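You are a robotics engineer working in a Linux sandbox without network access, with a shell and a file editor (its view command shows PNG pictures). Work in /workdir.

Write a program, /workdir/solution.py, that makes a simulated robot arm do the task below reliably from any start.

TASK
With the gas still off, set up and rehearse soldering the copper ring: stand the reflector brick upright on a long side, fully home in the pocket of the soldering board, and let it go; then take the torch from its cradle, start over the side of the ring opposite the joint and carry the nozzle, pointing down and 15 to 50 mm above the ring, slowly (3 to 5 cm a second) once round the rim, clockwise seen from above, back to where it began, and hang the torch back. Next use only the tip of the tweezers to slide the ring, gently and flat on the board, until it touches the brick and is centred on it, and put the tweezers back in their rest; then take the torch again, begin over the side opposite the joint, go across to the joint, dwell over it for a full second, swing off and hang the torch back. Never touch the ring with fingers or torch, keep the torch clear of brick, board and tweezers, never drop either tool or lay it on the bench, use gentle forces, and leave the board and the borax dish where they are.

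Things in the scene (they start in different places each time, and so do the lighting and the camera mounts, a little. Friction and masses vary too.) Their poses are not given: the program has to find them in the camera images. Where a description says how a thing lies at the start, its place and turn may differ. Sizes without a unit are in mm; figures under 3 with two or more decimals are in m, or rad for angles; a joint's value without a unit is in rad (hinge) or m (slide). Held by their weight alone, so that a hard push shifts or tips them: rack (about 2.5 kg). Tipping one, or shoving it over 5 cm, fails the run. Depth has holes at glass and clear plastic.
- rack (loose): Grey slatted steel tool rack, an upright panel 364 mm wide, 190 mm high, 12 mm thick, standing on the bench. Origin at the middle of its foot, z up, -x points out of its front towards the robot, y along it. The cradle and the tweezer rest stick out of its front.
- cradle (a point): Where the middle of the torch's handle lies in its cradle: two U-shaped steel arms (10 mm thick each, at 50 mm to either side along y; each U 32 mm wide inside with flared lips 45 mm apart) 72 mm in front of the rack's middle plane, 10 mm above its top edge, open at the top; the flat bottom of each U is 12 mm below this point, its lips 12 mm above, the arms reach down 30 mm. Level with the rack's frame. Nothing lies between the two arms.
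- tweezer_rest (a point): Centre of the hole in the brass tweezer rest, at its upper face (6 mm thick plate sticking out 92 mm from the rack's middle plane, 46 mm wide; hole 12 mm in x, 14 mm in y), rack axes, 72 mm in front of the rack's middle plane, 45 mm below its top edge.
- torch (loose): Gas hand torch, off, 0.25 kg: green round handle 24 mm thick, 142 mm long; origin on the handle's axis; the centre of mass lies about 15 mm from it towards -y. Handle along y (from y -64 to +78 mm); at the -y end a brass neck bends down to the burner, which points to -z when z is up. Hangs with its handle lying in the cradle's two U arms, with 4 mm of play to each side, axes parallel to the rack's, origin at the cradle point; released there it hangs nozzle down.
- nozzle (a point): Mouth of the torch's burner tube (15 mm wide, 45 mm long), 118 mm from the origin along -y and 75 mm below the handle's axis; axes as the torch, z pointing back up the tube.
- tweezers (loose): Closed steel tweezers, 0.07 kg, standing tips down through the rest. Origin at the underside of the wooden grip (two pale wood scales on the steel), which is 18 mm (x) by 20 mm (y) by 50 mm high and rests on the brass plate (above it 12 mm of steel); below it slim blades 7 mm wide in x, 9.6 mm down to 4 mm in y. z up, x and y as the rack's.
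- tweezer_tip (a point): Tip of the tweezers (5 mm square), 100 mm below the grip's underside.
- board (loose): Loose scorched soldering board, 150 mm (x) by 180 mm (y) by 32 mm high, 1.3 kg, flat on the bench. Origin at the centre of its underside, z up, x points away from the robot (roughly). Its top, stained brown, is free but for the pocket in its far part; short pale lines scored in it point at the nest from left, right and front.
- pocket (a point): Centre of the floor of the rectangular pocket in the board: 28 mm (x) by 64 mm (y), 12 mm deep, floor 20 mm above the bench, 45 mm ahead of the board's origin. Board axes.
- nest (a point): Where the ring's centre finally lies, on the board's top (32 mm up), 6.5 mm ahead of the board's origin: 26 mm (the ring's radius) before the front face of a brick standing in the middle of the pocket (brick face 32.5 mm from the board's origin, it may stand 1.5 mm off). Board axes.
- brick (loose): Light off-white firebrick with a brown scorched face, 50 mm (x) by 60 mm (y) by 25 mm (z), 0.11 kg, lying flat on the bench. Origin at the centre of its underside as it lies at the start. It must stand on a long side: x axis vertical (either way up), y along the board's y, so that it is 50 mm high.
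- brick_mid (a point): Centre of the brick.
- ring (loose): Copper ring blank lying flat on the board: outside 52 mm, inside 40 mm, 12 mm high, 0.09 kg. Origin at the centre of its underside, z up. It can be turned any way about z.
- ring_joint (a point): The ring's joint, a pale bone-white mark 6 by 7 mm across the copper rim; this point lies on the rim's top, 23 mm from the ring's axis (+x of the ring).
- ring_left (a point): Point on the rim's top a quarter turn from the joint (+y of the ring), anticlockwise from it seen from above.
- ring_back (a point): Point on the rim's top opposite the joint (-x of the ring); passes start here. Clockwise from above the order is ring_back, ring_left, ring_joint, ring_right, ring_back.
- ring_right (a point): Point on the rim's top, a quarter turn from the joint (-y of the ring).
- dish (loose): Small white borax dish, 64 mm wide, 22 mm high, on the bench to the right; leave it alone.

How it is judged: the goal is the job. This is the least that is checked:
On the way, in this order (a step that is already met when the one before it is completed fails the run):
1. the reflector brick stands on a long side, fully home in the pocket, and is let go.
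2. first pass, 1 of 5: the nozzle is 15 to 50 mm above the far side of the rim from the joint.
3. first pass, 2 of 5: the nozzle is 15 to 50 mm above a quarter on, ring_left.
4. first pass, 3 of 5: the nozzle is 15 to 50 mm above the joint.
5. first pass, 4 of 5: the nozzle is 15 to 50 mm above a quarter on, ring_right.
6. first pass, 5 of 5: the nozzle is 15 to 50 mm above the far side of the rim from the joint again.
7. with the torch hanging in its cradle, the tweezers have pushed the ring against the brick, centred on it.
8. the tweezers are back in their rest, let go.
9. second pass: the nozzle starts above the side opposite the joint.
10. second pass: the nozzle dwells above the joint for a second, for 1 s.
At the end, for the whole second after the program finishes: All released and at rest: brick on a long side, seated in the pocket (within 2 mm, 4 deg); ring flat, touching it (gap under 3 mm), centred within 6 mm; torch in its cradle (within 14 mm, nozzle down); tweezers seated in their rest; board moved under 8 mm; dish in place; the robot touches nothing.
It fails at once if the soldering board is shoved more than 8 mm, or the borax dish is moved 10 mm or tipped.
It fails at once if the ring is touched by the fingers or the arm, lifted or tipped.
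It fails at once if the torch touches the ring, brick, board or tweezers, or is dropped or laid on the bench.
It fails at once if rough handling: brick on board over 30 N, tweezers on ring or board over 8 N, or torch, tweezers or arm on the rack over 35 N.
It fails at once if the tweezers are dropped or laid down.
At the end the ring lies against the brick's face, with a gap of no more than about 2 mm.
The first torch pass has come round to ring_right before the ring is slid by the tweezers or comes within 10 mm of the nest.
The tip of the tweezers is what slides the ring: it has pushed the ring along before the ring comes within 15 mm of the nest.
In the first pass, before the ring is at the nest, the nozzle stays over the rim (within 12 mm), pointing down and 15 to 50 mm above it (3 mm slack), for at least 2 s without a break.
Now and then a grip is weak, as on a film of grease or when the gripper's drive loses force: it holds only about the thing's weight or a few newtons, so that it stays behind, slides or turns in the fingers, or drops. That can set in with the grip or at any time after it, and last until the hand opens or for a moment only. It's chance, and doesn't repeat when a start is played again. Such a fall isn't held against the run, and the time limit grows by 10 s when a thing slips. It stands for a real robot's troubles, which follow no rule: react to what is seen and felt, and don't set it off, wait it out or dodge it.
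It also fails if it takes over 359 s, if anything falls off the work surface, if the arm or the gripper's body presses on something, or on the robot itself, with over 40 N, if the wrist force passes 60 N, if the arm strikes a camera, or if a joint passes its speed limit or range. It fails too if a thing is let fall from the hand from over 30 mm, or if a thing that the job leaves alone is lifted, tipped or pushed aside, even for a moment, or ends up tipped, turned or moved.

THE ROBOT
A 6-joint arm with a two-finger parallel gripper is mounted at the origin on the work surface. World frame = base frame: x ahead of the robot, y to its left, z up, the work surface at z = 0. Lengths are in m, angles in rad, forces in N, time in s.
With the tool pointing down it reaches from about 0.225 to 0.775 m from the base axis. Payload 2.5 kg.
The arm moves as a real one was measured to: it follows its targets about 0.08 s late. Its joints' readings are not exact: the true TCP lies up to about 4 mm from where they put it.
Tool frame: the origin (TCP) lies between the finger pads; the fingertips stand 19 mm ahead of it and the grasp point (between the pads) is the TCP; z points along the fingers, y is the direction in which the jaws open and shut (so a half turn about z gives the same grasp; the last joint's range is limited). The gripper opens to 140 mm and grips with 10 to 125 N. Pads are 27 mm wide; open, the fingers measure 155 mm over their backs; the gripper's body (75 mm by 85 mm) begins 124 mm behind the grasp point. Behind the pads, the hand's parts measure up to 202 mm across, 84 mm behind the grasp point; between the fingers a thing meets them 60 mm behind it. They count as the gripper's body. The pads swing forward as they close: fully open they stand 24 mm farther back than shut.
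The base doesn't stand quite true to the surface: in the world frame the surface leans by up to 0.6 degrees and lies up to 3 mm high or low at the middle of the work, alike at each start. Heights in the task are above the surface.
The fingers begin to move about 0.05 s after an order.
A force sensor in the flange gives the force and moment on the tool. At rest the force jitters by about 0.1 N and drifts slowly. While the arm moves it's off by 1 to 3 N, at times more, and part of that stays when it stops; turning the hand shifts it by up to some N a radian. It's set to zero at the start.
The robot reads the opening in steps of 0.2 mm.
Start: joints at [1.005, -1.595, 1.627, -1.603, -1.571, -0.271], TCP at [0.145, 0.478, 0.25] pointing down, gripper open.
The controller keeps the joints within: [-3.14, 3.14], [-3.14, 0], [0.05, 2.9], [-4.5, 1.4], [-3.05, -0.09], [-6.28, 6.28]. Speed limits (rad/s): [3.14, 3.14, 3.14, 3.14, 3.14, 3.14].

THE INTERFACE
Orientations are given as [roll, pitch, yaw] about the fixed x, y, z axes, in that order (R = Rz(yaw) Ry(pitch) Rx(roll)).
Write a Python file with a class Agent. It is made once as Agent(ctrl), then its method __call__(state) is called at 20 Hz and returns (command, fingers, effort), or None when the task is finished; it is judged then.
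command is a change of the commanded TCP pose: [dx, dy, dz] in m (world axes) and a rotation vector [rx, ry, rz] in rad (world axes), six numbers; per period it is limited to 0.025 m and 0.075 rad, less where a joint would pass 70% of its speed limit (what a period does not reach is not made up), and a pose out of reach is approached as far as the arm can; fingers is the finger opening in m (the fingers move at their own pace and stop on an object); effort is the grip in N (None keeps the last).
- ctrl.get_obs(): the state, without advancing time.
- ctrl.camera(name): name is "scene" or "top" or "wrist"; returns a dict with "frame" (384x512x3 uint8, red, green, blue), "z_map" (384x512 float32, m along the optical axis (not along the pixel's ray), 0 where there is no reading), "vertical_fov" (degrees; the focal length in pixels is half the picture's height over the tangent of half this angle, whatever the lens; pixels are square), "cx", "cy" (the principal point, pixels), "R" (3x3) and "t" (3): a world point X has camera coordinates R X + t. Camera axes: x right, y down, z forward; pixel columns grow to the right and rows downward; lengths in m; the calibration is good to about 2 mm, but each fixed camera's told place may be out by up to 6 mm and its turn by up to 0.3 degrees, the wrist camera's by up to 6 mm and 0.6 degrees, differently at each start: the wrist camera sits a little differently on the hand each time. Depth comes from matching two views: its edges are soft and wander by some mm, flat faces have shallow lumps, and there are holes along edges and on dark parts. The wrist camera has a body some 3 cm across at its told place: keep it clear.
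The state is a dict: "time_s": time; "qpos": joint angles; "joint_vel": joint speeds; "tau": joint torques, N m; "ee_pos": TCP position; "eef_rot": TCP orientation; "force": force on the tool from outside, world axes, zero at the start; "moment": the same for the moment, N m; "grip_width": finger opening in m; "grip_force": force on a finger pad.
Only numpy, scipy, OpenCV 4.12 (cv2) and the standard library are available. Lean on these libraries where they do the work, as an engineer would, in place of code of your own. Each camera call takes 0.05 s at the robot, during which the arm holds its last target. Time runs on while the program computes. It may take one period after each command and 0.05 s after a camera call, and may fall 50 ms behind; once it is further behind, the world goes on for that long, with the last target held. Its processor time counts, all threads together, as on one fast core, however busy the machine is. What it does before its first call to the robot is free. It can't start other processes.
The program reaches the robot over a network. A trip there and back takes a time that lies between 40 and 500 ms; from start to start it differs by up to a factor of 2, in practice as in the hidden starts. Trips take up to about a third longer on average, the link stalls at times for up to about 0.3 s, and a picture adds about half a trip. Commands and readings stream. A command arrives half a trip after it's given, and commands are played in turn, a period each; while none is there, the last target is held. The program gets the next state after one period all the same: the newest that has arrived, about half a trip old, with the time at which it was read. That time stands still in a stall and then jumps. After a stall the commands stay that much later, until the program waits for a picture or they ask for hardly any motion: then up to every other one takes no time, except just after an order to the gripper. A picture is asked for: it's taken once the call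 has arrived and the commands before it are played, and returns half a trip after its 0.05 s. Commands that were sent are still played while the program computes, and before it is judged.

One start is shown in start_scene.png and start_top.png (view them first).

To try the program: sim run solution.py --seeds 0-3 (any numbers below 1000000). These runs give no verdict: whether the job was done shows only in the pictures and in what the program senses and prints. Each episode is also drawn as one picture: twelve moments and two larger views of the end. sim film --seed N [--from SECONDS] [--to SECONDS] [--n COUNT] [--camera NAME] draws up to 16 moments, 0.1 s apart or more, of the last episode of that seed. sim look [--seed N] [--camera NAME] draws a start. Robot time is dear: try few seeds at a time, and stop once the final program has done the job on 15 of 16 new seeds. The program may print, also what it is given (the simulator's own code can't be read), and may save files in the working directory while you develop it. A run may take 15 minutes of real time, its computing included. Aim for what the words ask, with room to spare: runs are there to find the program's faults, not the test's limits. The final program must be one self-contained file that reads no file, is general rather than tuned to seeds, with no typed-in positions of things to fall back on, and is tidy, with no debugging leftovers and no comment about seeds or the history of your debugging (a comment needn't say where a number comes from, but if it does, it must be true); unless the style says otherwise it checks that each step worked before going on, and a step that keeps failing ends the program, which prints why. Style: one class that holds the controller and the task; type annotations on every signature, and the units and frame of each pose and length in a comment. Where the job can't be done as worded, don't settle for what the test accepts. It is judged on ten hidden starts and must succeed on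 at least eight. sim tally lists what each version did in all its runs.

View /workdir/start_scene.png

View /workdir/start_top.png

```bash
cd /workdir; ls -la; sim --help; sim run --help; sim film --help; sim look --help; nproc; python3 -c "import numpy, scipy, cv2; print(numpy.__version__, scipy.__version__, cv2.__version__)"; python3 --version
```

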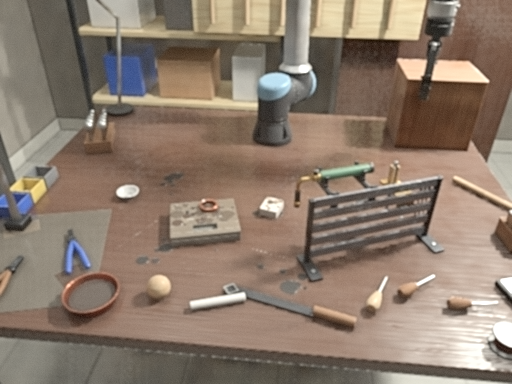

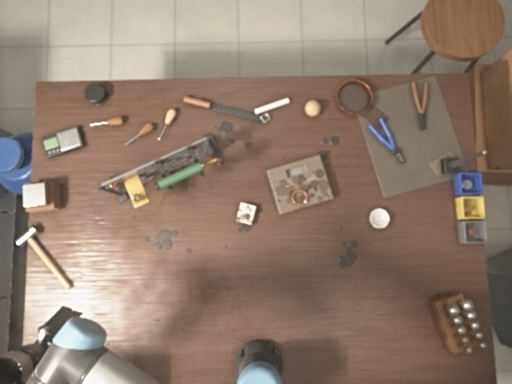

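```text
total 552
drwxr-xr-x  3 agent agent   4096 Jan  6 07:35 .
drwxr-xr-x 23 root  root    4096 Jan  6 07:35 ..
drwxr-xr-x  2 agent agent   4096 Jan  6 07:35 pics
-rw-r--r--  1 agent agent 286127 Jan  1  1970 start_scene.png
-rw-r--r--  1 agent agent 263483 Jan  1  1970 start_top.png
usage: sim [-h] {run,look,film,tally} ...

positional arguments:
  {run,look,film,tally}

options:
  -h, --help            show this help message and exit
usage: sim run [-h] [--seeds SEEDS] [--film] program

positional arguments:
  program

options:
  -h, --help     show this help message and exit
  --seeds SEEDS
  --film
usage: sim film [-h] [--seed SEED] [--from START] [--to STOP] [--n N]
                [--camera CAMERA]

options:
  -h, --help       show this help message and exit
  --seed SEED
  --from START
  --to STOP
  --n N
  --camera CAMERA
usage: sim look [-h] [--seed SEED] [--camera CAMERA]

options:
  -h, --help       show this help message and exit
  --seed SEED
  --camera CAMERA
4
2.3.5 1.16.1 4.12.0
Python 3.13.15
```

```bash
cd /workdir; mkdir -p dev data; cat > dev/grab.py <<'EOF'
import numpy as np, pickle, time, os
class Agent:
    def __init__(s, ctrl):
        s.c=ctrl; s.n=0
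    def __call__(s, st):
        d={'st':st}
        for n in ('scene','top','wrist'):
            d[n]=s.c.camera(n)
            print(n, s.c.get_obs()['time_s'], {k:v for k,v in d[n].items() if k not in('frame','z_map')})
        print(st)
        i=0
        while os.path.exists(f'/workdir/data/start{i}.pkl'): i+=1
        pickle.dump(d,open(f'/workdir/data/start{i}.pkl','wb'))
        print('saved',i)
        return None
EOF
time sim run dev/grab.py --seeds 0-1; ls data pics; sim tally
```

```text
seed 0: ran (2.36 s)
  peaks (forces smoothed over 0.04 s; joint_speed as a share of its limit): {'wrist_N': 0.04, 'joint_speed': 0.0}
  printed:
    scene 0.2583 {'vertical_fov': 47.013156649129144, 'cx': 255.97583928855008, 'cy': 188.1094480458452, 'R': array([[-0.07481666,  0.99714143,  0.01055641],
           [ 0.54158034,  0.04951961, -0.83918922],
           [-0.83731308, -0.05706819, -0.54373709]]), 't': array([ 0.03228374, -0.17440349,  1.69129777])}
    top 0.6167 {'vertical_fov': 52.342886002249195, 'cx': 257.87158122121633, 'cy': 193.9361777199083, 'R': array([[-7.32569610e-03, -9.99972505e-01, -1.15013638e-03],
           [-9.92247537e-01,  7.41178902e-03, -1.24055998e-01],
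           [ 1.24061112e-01,  2.32423451e-04, -9.92274552e-01]]), 't': array([-0.00617434,  0.55478279,  1.21166044])}
    wrist 0.9667 {'vertical_fov': 60.59790596738382, 'cx': 253.8870597023627, 'cy': 187.37074167576415, 'R': array([[ 9.56746036e-01, -2.90923772e-01, -6.17321966e-04],
           [-2.84501354e-01, -9.36064170e-01,  2.06985142e-01],
           [-6.07947514e-02, -1.97856585e-01, -9.78343891e-01]]), 't': array([-0.00422584,  0.46253722,  0.56193193])}
    {'time_s': 0.0, 'qpos': array([ 1.0047  , -1.5945  ,  1.6272  , -1.6035  , -1.5708  , -0.271308]), 'joint_vel': array([ 0.00115828, -0.00057685, -0.00196175, -0.00160019, -0.00141996,
           -0.00013335]), 'tau': array([-1.71104664e-01, -2.25116113e+01, -2.37082028e+01, -2.70277625e+00,
           -1.32819302e-02,  2.12562612e-02]), 'ee_pos': array([0.14527046, 0.47844007, 0.25019886]), 'eef_rot': array([ 3.14158813e+00, -2.55445470e-06,  1.27600800e+00]), 'force': array([0., 0., 0.]), 'moment': array([-4.76335004e-05, -6.70218568e-04,  4.05422182e-04]), 'grip_force': 0.0, 'grip_width': 0.14007}
    saved 0
seed 1: ran (2.72 s)
  peaks (forces smoothed over 0.04 s; joint_speed as a share of its limit): {'wrist_N': 0.04, 'joint_speed': 0.0}
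  printed:
    scene 0.3 {'vertical_fov': 47.013156649129144, 'cx': 255.97583928855008, 'cy': 188.1094480458452, 'R': array([[-0.04547843,  0.99889493,  0.01185857],
           [ 0.52441565,  0.03397623, -0.85078425],
           [-0.85024699, -0.03247352, -0.52538132]]), 't': array([ 0.00860052, -0.17164309,  1.67610572])}
    top 0.8167 {'vertical_fov': 52.342886002249195, 'cx': 257.87158122121633, 'cy': 193.9361777199083, 'R': array([[-0.02003865, -0.99977782, -0.00653913],
           [-0.99090648,  0.02073039, -0.13294585],
           [ 0.13305187,  0.00381561, -0.99110173]]), 't': array([0.01606029, 0.55110861, 1.22991689])}
    wrist 1.2833 {'vertical_fov': 60.59790596738382, 'cx': 253.8870597023627, 'cy': 187.37074167576415, 'R': array([[ 9.56745982e-01, -2.90923954e-01, -6.16425305e-04],
           [-2.84501677e-01, -9.36063957e-01,  2.06985661e-01],
           [-6.07941003e-02, -1.97857325e-01, -9.78343782e-01]]), 't': array([-0.00421993,  0.46253694,  0.56193454])}
    {'time_s': 0.0, 'qpos': array([ 1.0047  , -1.5945  ,  1.6272  , -1.6035  , -1.5708  , -0.271296]), 'joint_vel': array([-0.00035461,  0.00048964, -0.00163908, -0.00078071,  0.00278995,
            0.00177557]), 'tau': array([ -0.15960481, -22.58115086, -23.68195619,  -2.69490082,
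             0.04531875,   0.04942775]), 'ee_pos': array([0.14527046, 0.47844007, 0.25019886]), 'eef_rot': array([ 3.14158813e+00, -2.55450898e-06,  1.27599600e+00]), 'force': array([0., 0., 0.]), 'moment': array([0.00776821, 0.00517851, 0.00292715]), 'grip_force': 0.0, 'grip_width': 0.14007}
    saved 1
2 run
data:
start0.pkl
start1.pkl

pics:
version 1, dev/grab.py: 2 runs, on seeds 0-1; peak wrist force 0 N, highest fall 0 mm, largest shift of a thing to be left alone 0 mm
The program as it stands hasn't run.

real	0m7.437s
user	0m0.028s
sys	0m0.008s
```

```bash
cd /workdir; sim run dev/grab.py --seeds 2-7 | grep -E "seed|saved|^    (scene|top|wrist)" | cut -c1-40; cat > dev/util.py <<'EOF'
import numpy as np, cv2, pickle
def cloud(c):
    z=c['z_map']; H,W=z.shape
    f=H/2/np.tan(np.radians(c['vertical_fov'])/2)
    u,v=np.meshgrid(np.arange(W),np.arange(H))
    P=np.stack([(u-c['cx'])/f*z,(v-c['cy'])/f*z,z],-1)
    return (P-c['t'])@c['R'], z>0
def hcol(c,lo=-0.01,hi=0.07):
    P,m=cloud(c)
    im=cv2.applyColorMap(np.clip((P[...,2]-lo)/(hi-lo)*255,0,255).astype(np.uint8),cv2.COLORMAP_TURBO); im[~m]=0
    return im
def bgr(c): return np.ascontiguousarray(c['frame'][...,::-1])
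def load(n): return pickle.load(open(f'/workdir/data/{n}.pkl','rb'))
EOF
cat > dev/v1.py <<'EOF'
from util import *
rows=[]
for i in range(8):
    d=load(f'start{i}')
    rows.append(bgr(d['top'])[60:300,40:440])
cv2.imwrite('/workdir/pics/a.png',cv2.resize(np.vstack([np.hstack(rows[i:i+2]) for i in range(0,8,2)]),None,fx=1.7,fy=1.7,interpolation=cv2.INTER_CUBIC))
d=load('start0')
cv2.imwrite('/workdir/pics/b.png',np.vstack([np.hstack([bgr(d[n]),hcol(d[n]),hcol(d[n],0,0.28)]) for n in ('scene','top','wrist')]))
EOF
cd dev; python3 v1.py
```

View /workdir/pics/a.png

View /workdir/pics/b.png

```text
seed 2: ran (2.78 s)
    scene 0.35 {'vertical_fov': 47.01315
    top 0.8167 {'vertical_fov': 52.34288
    wrist 1.3333 {'vertical_fov': 60.597
    saved 4
seed 3: ran (2.83 s)
    scene 0.35 {'vertical_fov': 47.01315
    top 0.8583 {'vertical_fov': 52.34288
    wrist 1.3667 {'vertical_fov': 60.597
    saved 5
seed 4: ran (2.33 s)
    scene 0.2583 {'vertical_fov': 47.013
    top 0.5917 {'vertical_fov': 52.34288
    wrist 0.9167 {'vertical_fov': 60.597
    saved 2
seed 5: ran (2.38 s)
    scene 0.2583 {'vertical_fov': 47.013
    top 0.6083 {'vertical_fov': 52.34288
    wrist 0.9833 {'vertical_fov': 60.597
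    saved 3
seed 6: ran (2.73 s)
    scene 0.2917 {'vertical_fov': 47.013
    top 0.6917 {'vertical_fov': 52.34288
    wrist 1.3 {'vertical_fov': 60.597905
    saved 7
seed 7: ran (2.63 s)
    scene 0.3 {'vertical_fov': 47.013156
    top 0.7667 {'vertical_fov': 52.34288
    wrist 1.2 {'vertical_fov': 60.597905
    saved 6
```

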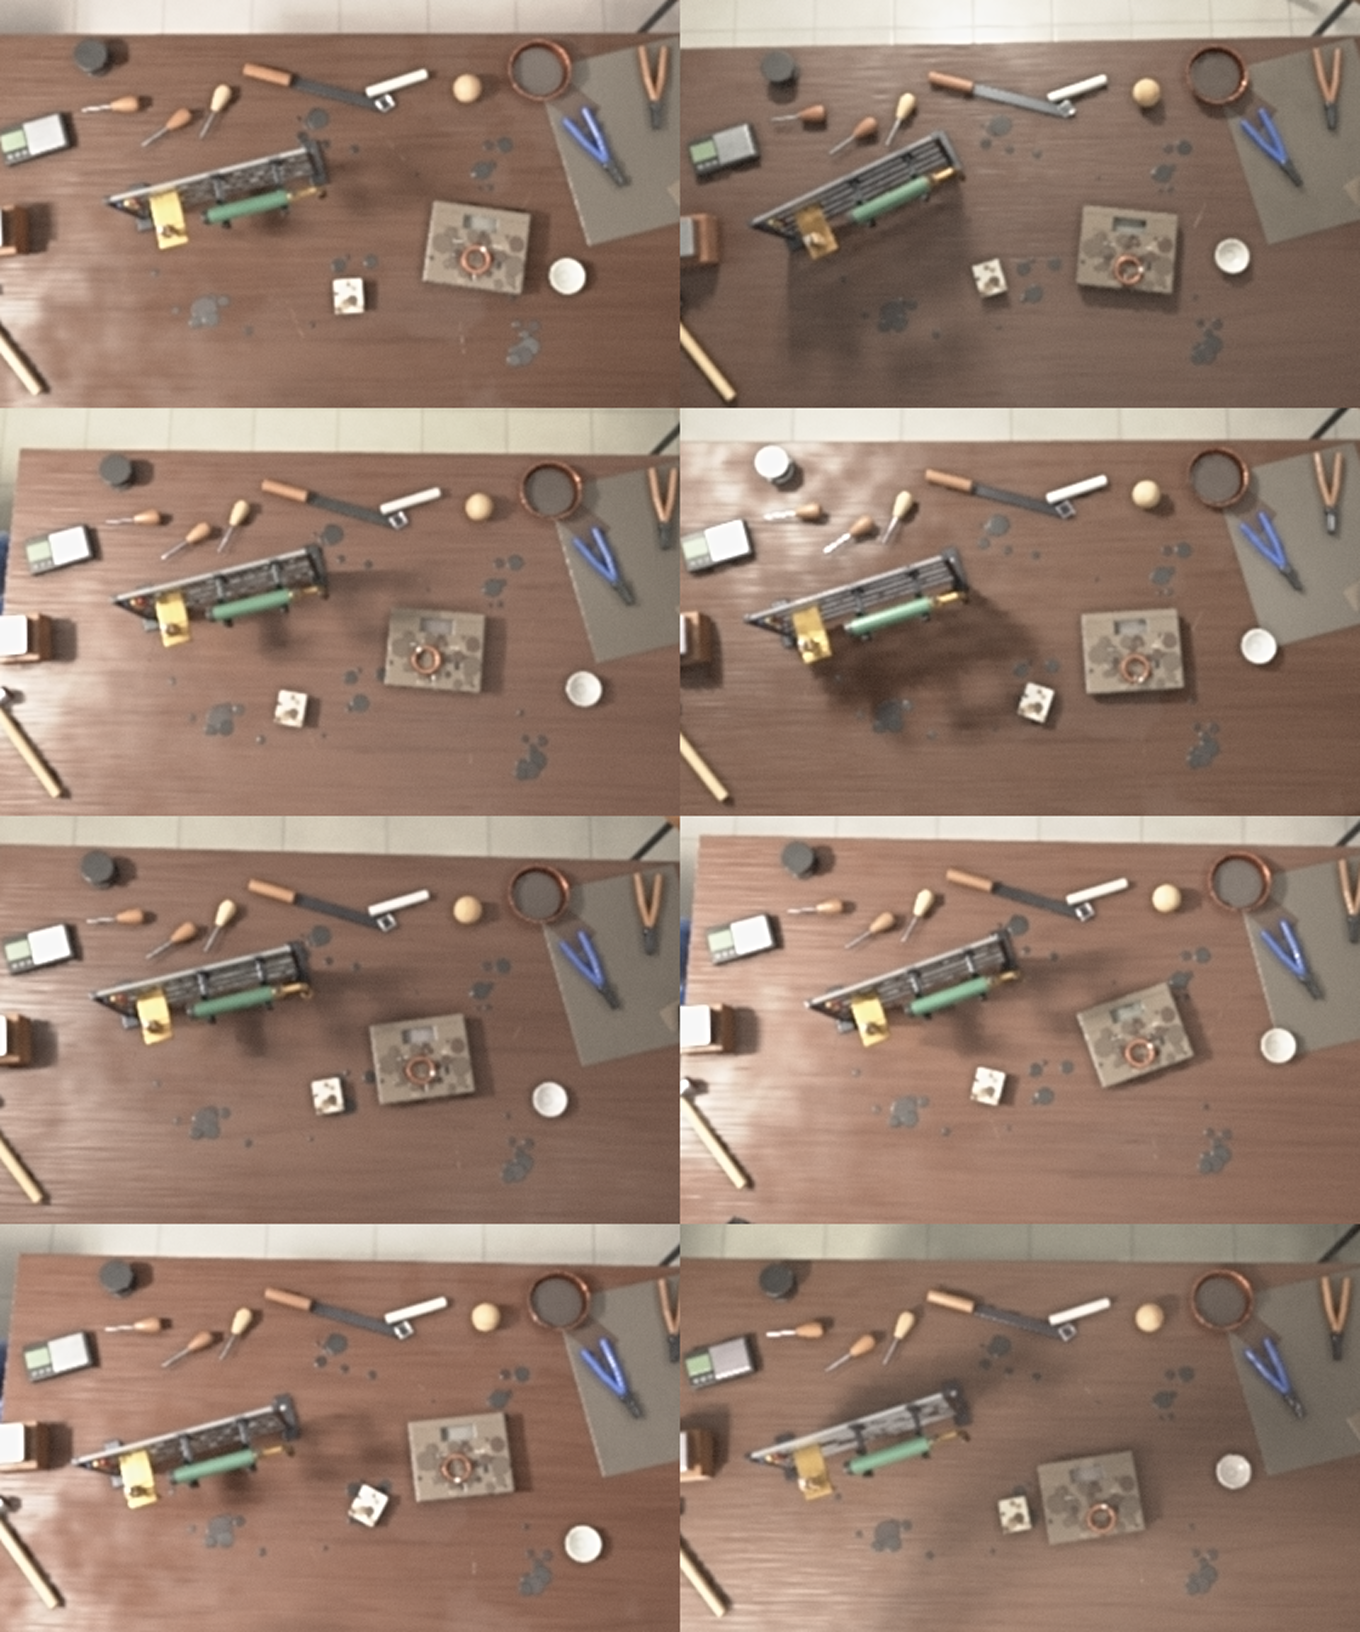

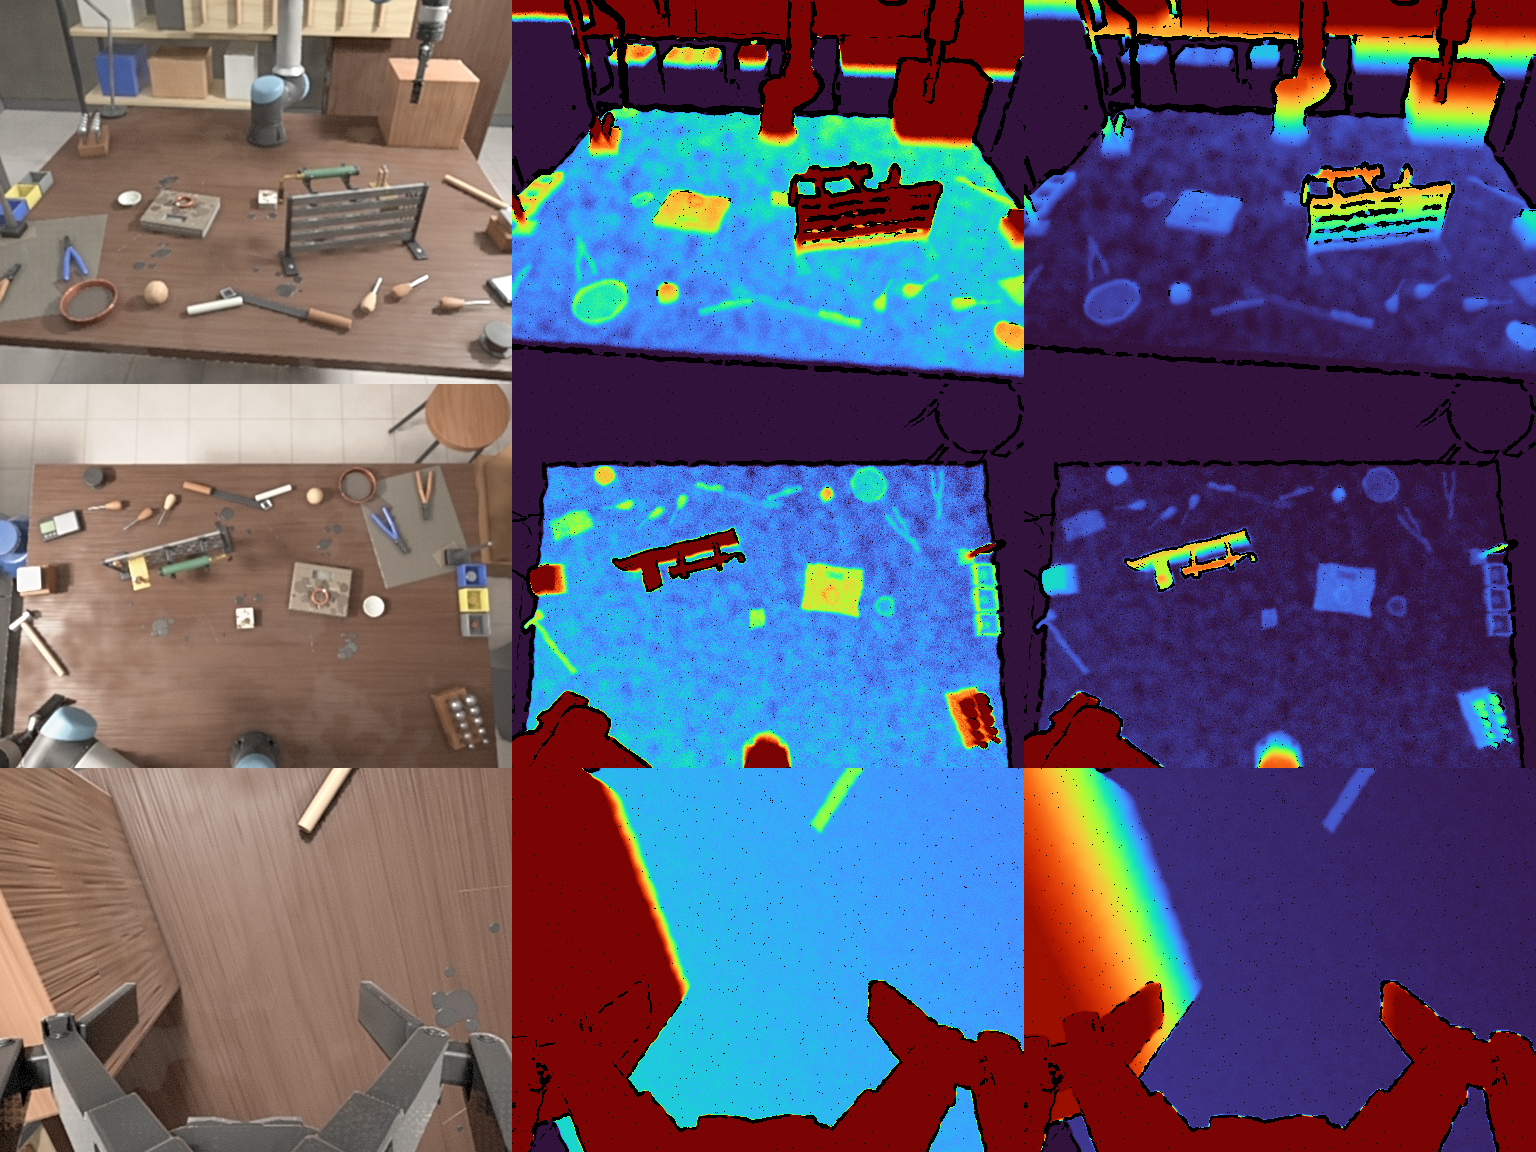

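```bash
cd /workdir/dev; cat > v2.py <<'EOF'
from util import *
from scipy.spatial.transform import Rotation as Rot
np.set_printoptions(precision=4,suppress=True)
d=load('start0'); st=d['st']; c=d['wrist']
Rt=Rot.from_euler('xyz',st['eef_rot']).as_matrix()
print('cam in tool',Rt.T@(-c['R'].T@c['t']-st['ee_pos'])); print(Rt.T@c['R'].T)
for n in('scene','top'): print(n,-d[n]['R'].T@d[n]['t'])
def fk(q):
    D=[.1625,0,0,.1333,.0997,.0996];A=[0,-.425,-.3922,0,0,0];al=[np.pi/2,0,0,np.pi/2,-np.pi/2,0]
    T=np.diag([-1.,-1,1,1])
    for i in range(6):
        c,s=np.cos(q[i]),np.sin(q[i]);ca,sa=np.cos(al[i]),np.sin(al[i])
        T=T@np.array([[c,-s*ca,s*sa,A[i]*c],[s,c*ca,-c*sa,A[i]*s],[0,sa,ca,D[i]],[0,0,0,1]])
        print(T[:3,3])
    return T
T=fk(st['qpos']); print(T, Rt, st['ee_pos'], T[:3,:3].T@Rt)
for i in range(8):
    d=load(f'start{i}'); P,m=cloud(d['top'])
    r=np.hypot(P[...,0],P[...,1])
    s=m&(r>.2)&(r<.8)&(P[...,0]>.15)
    k=s&(abs(P[...,2])<.03)
    for _ in range(4):
        A=np.c_[P[k][:,:2],np.ones(k.sum())]; p=np.linalg.lstsq(A,P[k][:,2],rcond=None)[0]
        h=P[...,2]-P[...,:2]@p[:2]-p[2]; k=s&(abs(h)<.007)
    print(i,'plane',p,h[k].std())
    hs=cv2.medianBlur(h.astype(np.float32),3)
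    n,lab=cv2.connectedComponents((s&(hs>.013)&(hs<.07)).astype(np.uint8))
    for j in range(1,n):
        q=lab==j
        if q.sum()<100: continue
        (x,y),(a,b),an=cv2.minAreaRect((P[q][:,:2]*1000).astype(np.float32))
        print('   %.0f %.0f  %.0f x %.0f  ang %.0f  h %.0f n %d'%(x,y,a,b,an,np.median(h[q])*1000,q.sum()),np.median(d['top']['frame'][q],0))
    f=d['top']['frame'].astype(int); g=s&(f[...,1]-f[...,0]>15)&(f[...,1]>f[...,2])&(h>.15)
    print('   green',cv2.minAreaRect((P[g][:,:2]*1000).astype(np.float32)),np.median(h[g]))
EOF
python3 v2.py
```

```text
cam in tool [ 0.0688  0.0047 -0.2038]
[[-0.0004 -0.9783 -0.207 ]
 [ 1.     -0.0003 -0.0007]
 [ 0.0006 -0.207   0.9783]]
scene [1.513  0.073  0.7729]
top [ 0.4001 -0.0106  1.2711]
[0.     0.     0.1625]
[-0.0054 -0.0085  0.5874]
[0.2048 0.3223 0.5746]
[0.0923 0.3938 0.5746]
[0.1458 0.478  0.5746]
[0.1458 0.478  0.475 ]
[[ 0.9569 -0.2905  0.      0.1458]
 [-0.2905 -0.9569  0.      0.478 ]
 [ 0.     -0.     -1.      0.475 ]
 [ 0.      0.      0.      1.    ]] [[ 0.2905  0.9569  0.    ]
 [ 0.9569 -0.2905  0.    ]
 [ 0.      0.     -1.    ]] [0.1453 0.4784 0.2502] [[ 0.  1.  0.]
 [-1.  0. -0.]
 [-0. -0.  1.]]
0 plane [-0.008   0.0044  0.0085] 0.0028490590792457507
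   690 125  65 x 67  ang 12  h 31 n 110 [105.5  95.5  90. ]
   624 214  27 x 97  ang 14  h 33 n 155 [93. 81. 73.]
   520 -213  192 x 157  ang 83  h 31 n 2709 [169. 150. 132.]
   427 30  48 x 60  ang 90  h 22 n 256 [250. 243. 230.]
   396 -674  80 x 39  ang 27  h 23 n 180 [146. 141. 136.]
   324 656  155 x 19  ang 40  h 18 n 236 [255.  239.5 214. ]
   179 -618  59 x 136  ang 8  h 44 n 510 [122.   88.   66.5]
   green ((575.2683715820312, 191.6610107421875), (25.726924896240234, 127.83827209472656), 14.938750267028809) 0.20831970915613837
1 plane [-0.0094  0.008  -0.0011] 0.002966055510496999
   697 200  90 x 106  ang 73  h 32 n 215 [103.  95.  90.]
   634 313  13 x 87  ang 26  h 48 n 114 [89. 86. 80.]
   515 -143  191 x 166  ang 84  h 31 n 2649 [144. 127. 111.]
   533 477  122 x 40  ang 60  h 34 n 107 [72. 63. 53.]
   461 125  60 x 48  ang 21  h 21 n 237 [209. 195. 177.]
   400 -665  112 x 45  ang 31  h 21 n 261 [109. 103.  99.]
   307 664  155 x 22  ang 38  h 19 n 238 [236.  211.  170.5]
   178 -614  55 x 138  ang 1  h 42 n 453 [140. 104.  83.]
   green ((589.9134521484375, 274.658935546875), (30.35540199279785, 123.92649841308594), 24.297653198242188) 0.20777993862105687
2 plane [-0.0084  0.0029  0.0043] 0.002949300239423608
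   692 136  55 x 90  ang 66  h 33 n 144 [100.  91.  84.]
   640 246  15 x 94  ang 13  h 38 n 148 [102.  91.  83.]
   536 -114  192 x 164  ang 86  h 31 n 2639 [150. 131. 114.]
   467 -397  61 x 52  ang 39  h 15 n 125 [236. 226. 215.]
   417 164  54 x 64  ang 77  h 24 n 301 [244. 228. 211.]
   402 -671  90 x 25  ang 4  h 24 n 147 [142. 133. 127.]
   313 654  165 x 22  ang 41  h 17 n 215 [255. 234. 200.]
   172 -611  47 x 116  ang 15  h 43 n 414 [153.5 115.5  92. ]
   green ((590.2898559570312, 210.80517578125), (25.009920120239258, 125.4539794921875), 13.666862487792969) 0.2072926446230242
3 plane [-0.0077  0.0039  0.0033] 0.0029299725311188385
   668 193  53 x 100  ang 68  h 38 n 127 [115. 105. 101.]
   614 297  16 x 93  ang 17  h 34 n 147 [113. 101.  94.]
   585 390  29 x 70  ang 9  h 38 n 110 [122. 111. 105.]
   519 -163  158 x 192  ang 2  h 31 n 2699 [163. 145. 128.]
   524 -410  61 x 57  ang 22  h 15 n 162 [247.  245.5 238.5]
   424 26  49 x 65  ang 65  h 23 n 278 [222.  210.  194.5]
   398 -674  73 x 37  ang 6  h 23 n 185 [137. 132. 127.]
   316 656  156 x 22  ang 41  h 18 n 235 [251. 229. 190.]
   174 -607  54 x 107  ang 10  h 43 n 449 [150. 114.  89.]
   green ((561.9625244140625, 261.08209228515625), (23.604135513305664, 133.7448272705078), 17.386302947998047) 0.20613113609332112
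4 plane [-0.0045  0.003   0.0108] 0.0029579725731748788
   710 138  76 x 95  ang 72  h 27 n 174 [85.5 75.5 72. ]
   659 250  22 x 92  ang 13  h 34 n 179 [98. 91. 84.]
   536 -111  160 x 191  ang 8  h 31 n 2593 [146. 128. 113.]
   459 73  59 x 49  ang 15  h 23 n 242 [241.5 228.5 214.5]
   401 -672  75 x 35  ang 27  h 23 n 148 [139. 131. 126.]
   323 654  157 x 21  ang 40  h 18 n 238 [252. 230. 194.]
   184 -608  67 x 109  ang 1  h 44 n 463 [144. 107.  82.]
   green ((607.5877685546875, 224.123779296875), (27.083141326904297, 124.02942657470703), 15.593982696533203) 0.20714895442611964
5 plane [-0.0083 -0.0004  0.0093] 0.0029251947924481495
   677 117  37 x 76  ang 18  h 33 n 131 [101.  86.  77.]
   647 218  19 x 92  ang 20  h 36 n 144 [105.  93.  84.]
   557 -144  155 x 191  ang 21  h 31 n 2557 [164. 144. 126.]
   608 318  34 x 74  ang 35  h 38 n 128 [123.5 112.  101. ]
   451 137  47 x 63  ang 83  h 24 n 264 [250.  241.5 228. ]
   392 -677  74 x 34  ang 30  h 23 n 161 [169. 160. 157.]
   318 650  161 x 24  ang 43  h 18 n 226 [255. 248. 223.]
   176 -617  62 x 118  ang 16  h 45 n 497 [148. 114.  90.]
   green ((596.5379028320312, 188.56942749023438), (28.680679321289062, 128.58880615234375), 20.77601432800293) 0.20575654803249233
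6 plane [-0.0033  0.0025  0.0053] 0.002910082367295218
   598 197  52 x 87  ang 57  h 34 n 125 [98. 84. 78.]
   549 -155  160 x 192  ang 9  h 30 n 2675 [170. 150. 134.]
   555 307  27 x 90  ang 2  h 40 n 129 [99. 86. 78.]
   508 408  50 x 91  ang 63  h 38 n 121 [100.  81.  70.]
   454 19  52 x 63  ang 62  h 23 n 291 [251. 245. 234.]
   402 -673  64 x 26  ang 7  h 24 n 139 [151. 148. 143.]
   315 655  166 x 20  ang 38  h 17 n 234 [255. 248. 223.]
   179 -623  59 x 137  ang 17  h 43 n 505 [126.  93.  73.]
   green ((501.4817810058594, 269.0163879394531), (26.385892868041992, 127.18843078613281), 16.743045806884766) 0.20569730727452082
7 plane [-0.0061 -0.0015  0.0064] 0.0029026543094021577
   633 191  50 x 87  ang 61  h 33 n 127 [127. 117. 110.]
   582 297  19 x 94  ang 25  h 42 n 119 [123. 109.  99.]
   474 -87  159 x 192  ang 10  h 31 n 2692 [138. 121. 107.]
   441 58  60 x 54  ang 14  h 23 n 284 [200. 184. 162.]
   401 -676  77 x 25  ang 8  h 24 n 144 [117.5 110.5 106.5]
   314 654  165 x 20  ang 41  h 18 n 223 [255. 239. 209.]
   175 -615  57 x 108  ang 14  h 44 n 452 [137. 103.  80.]
   green ((533.052001953125, 252.7670135498047), (24.51546287536621, 125.107177734375), 20.566394805908203) 0.2073434385147977
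```

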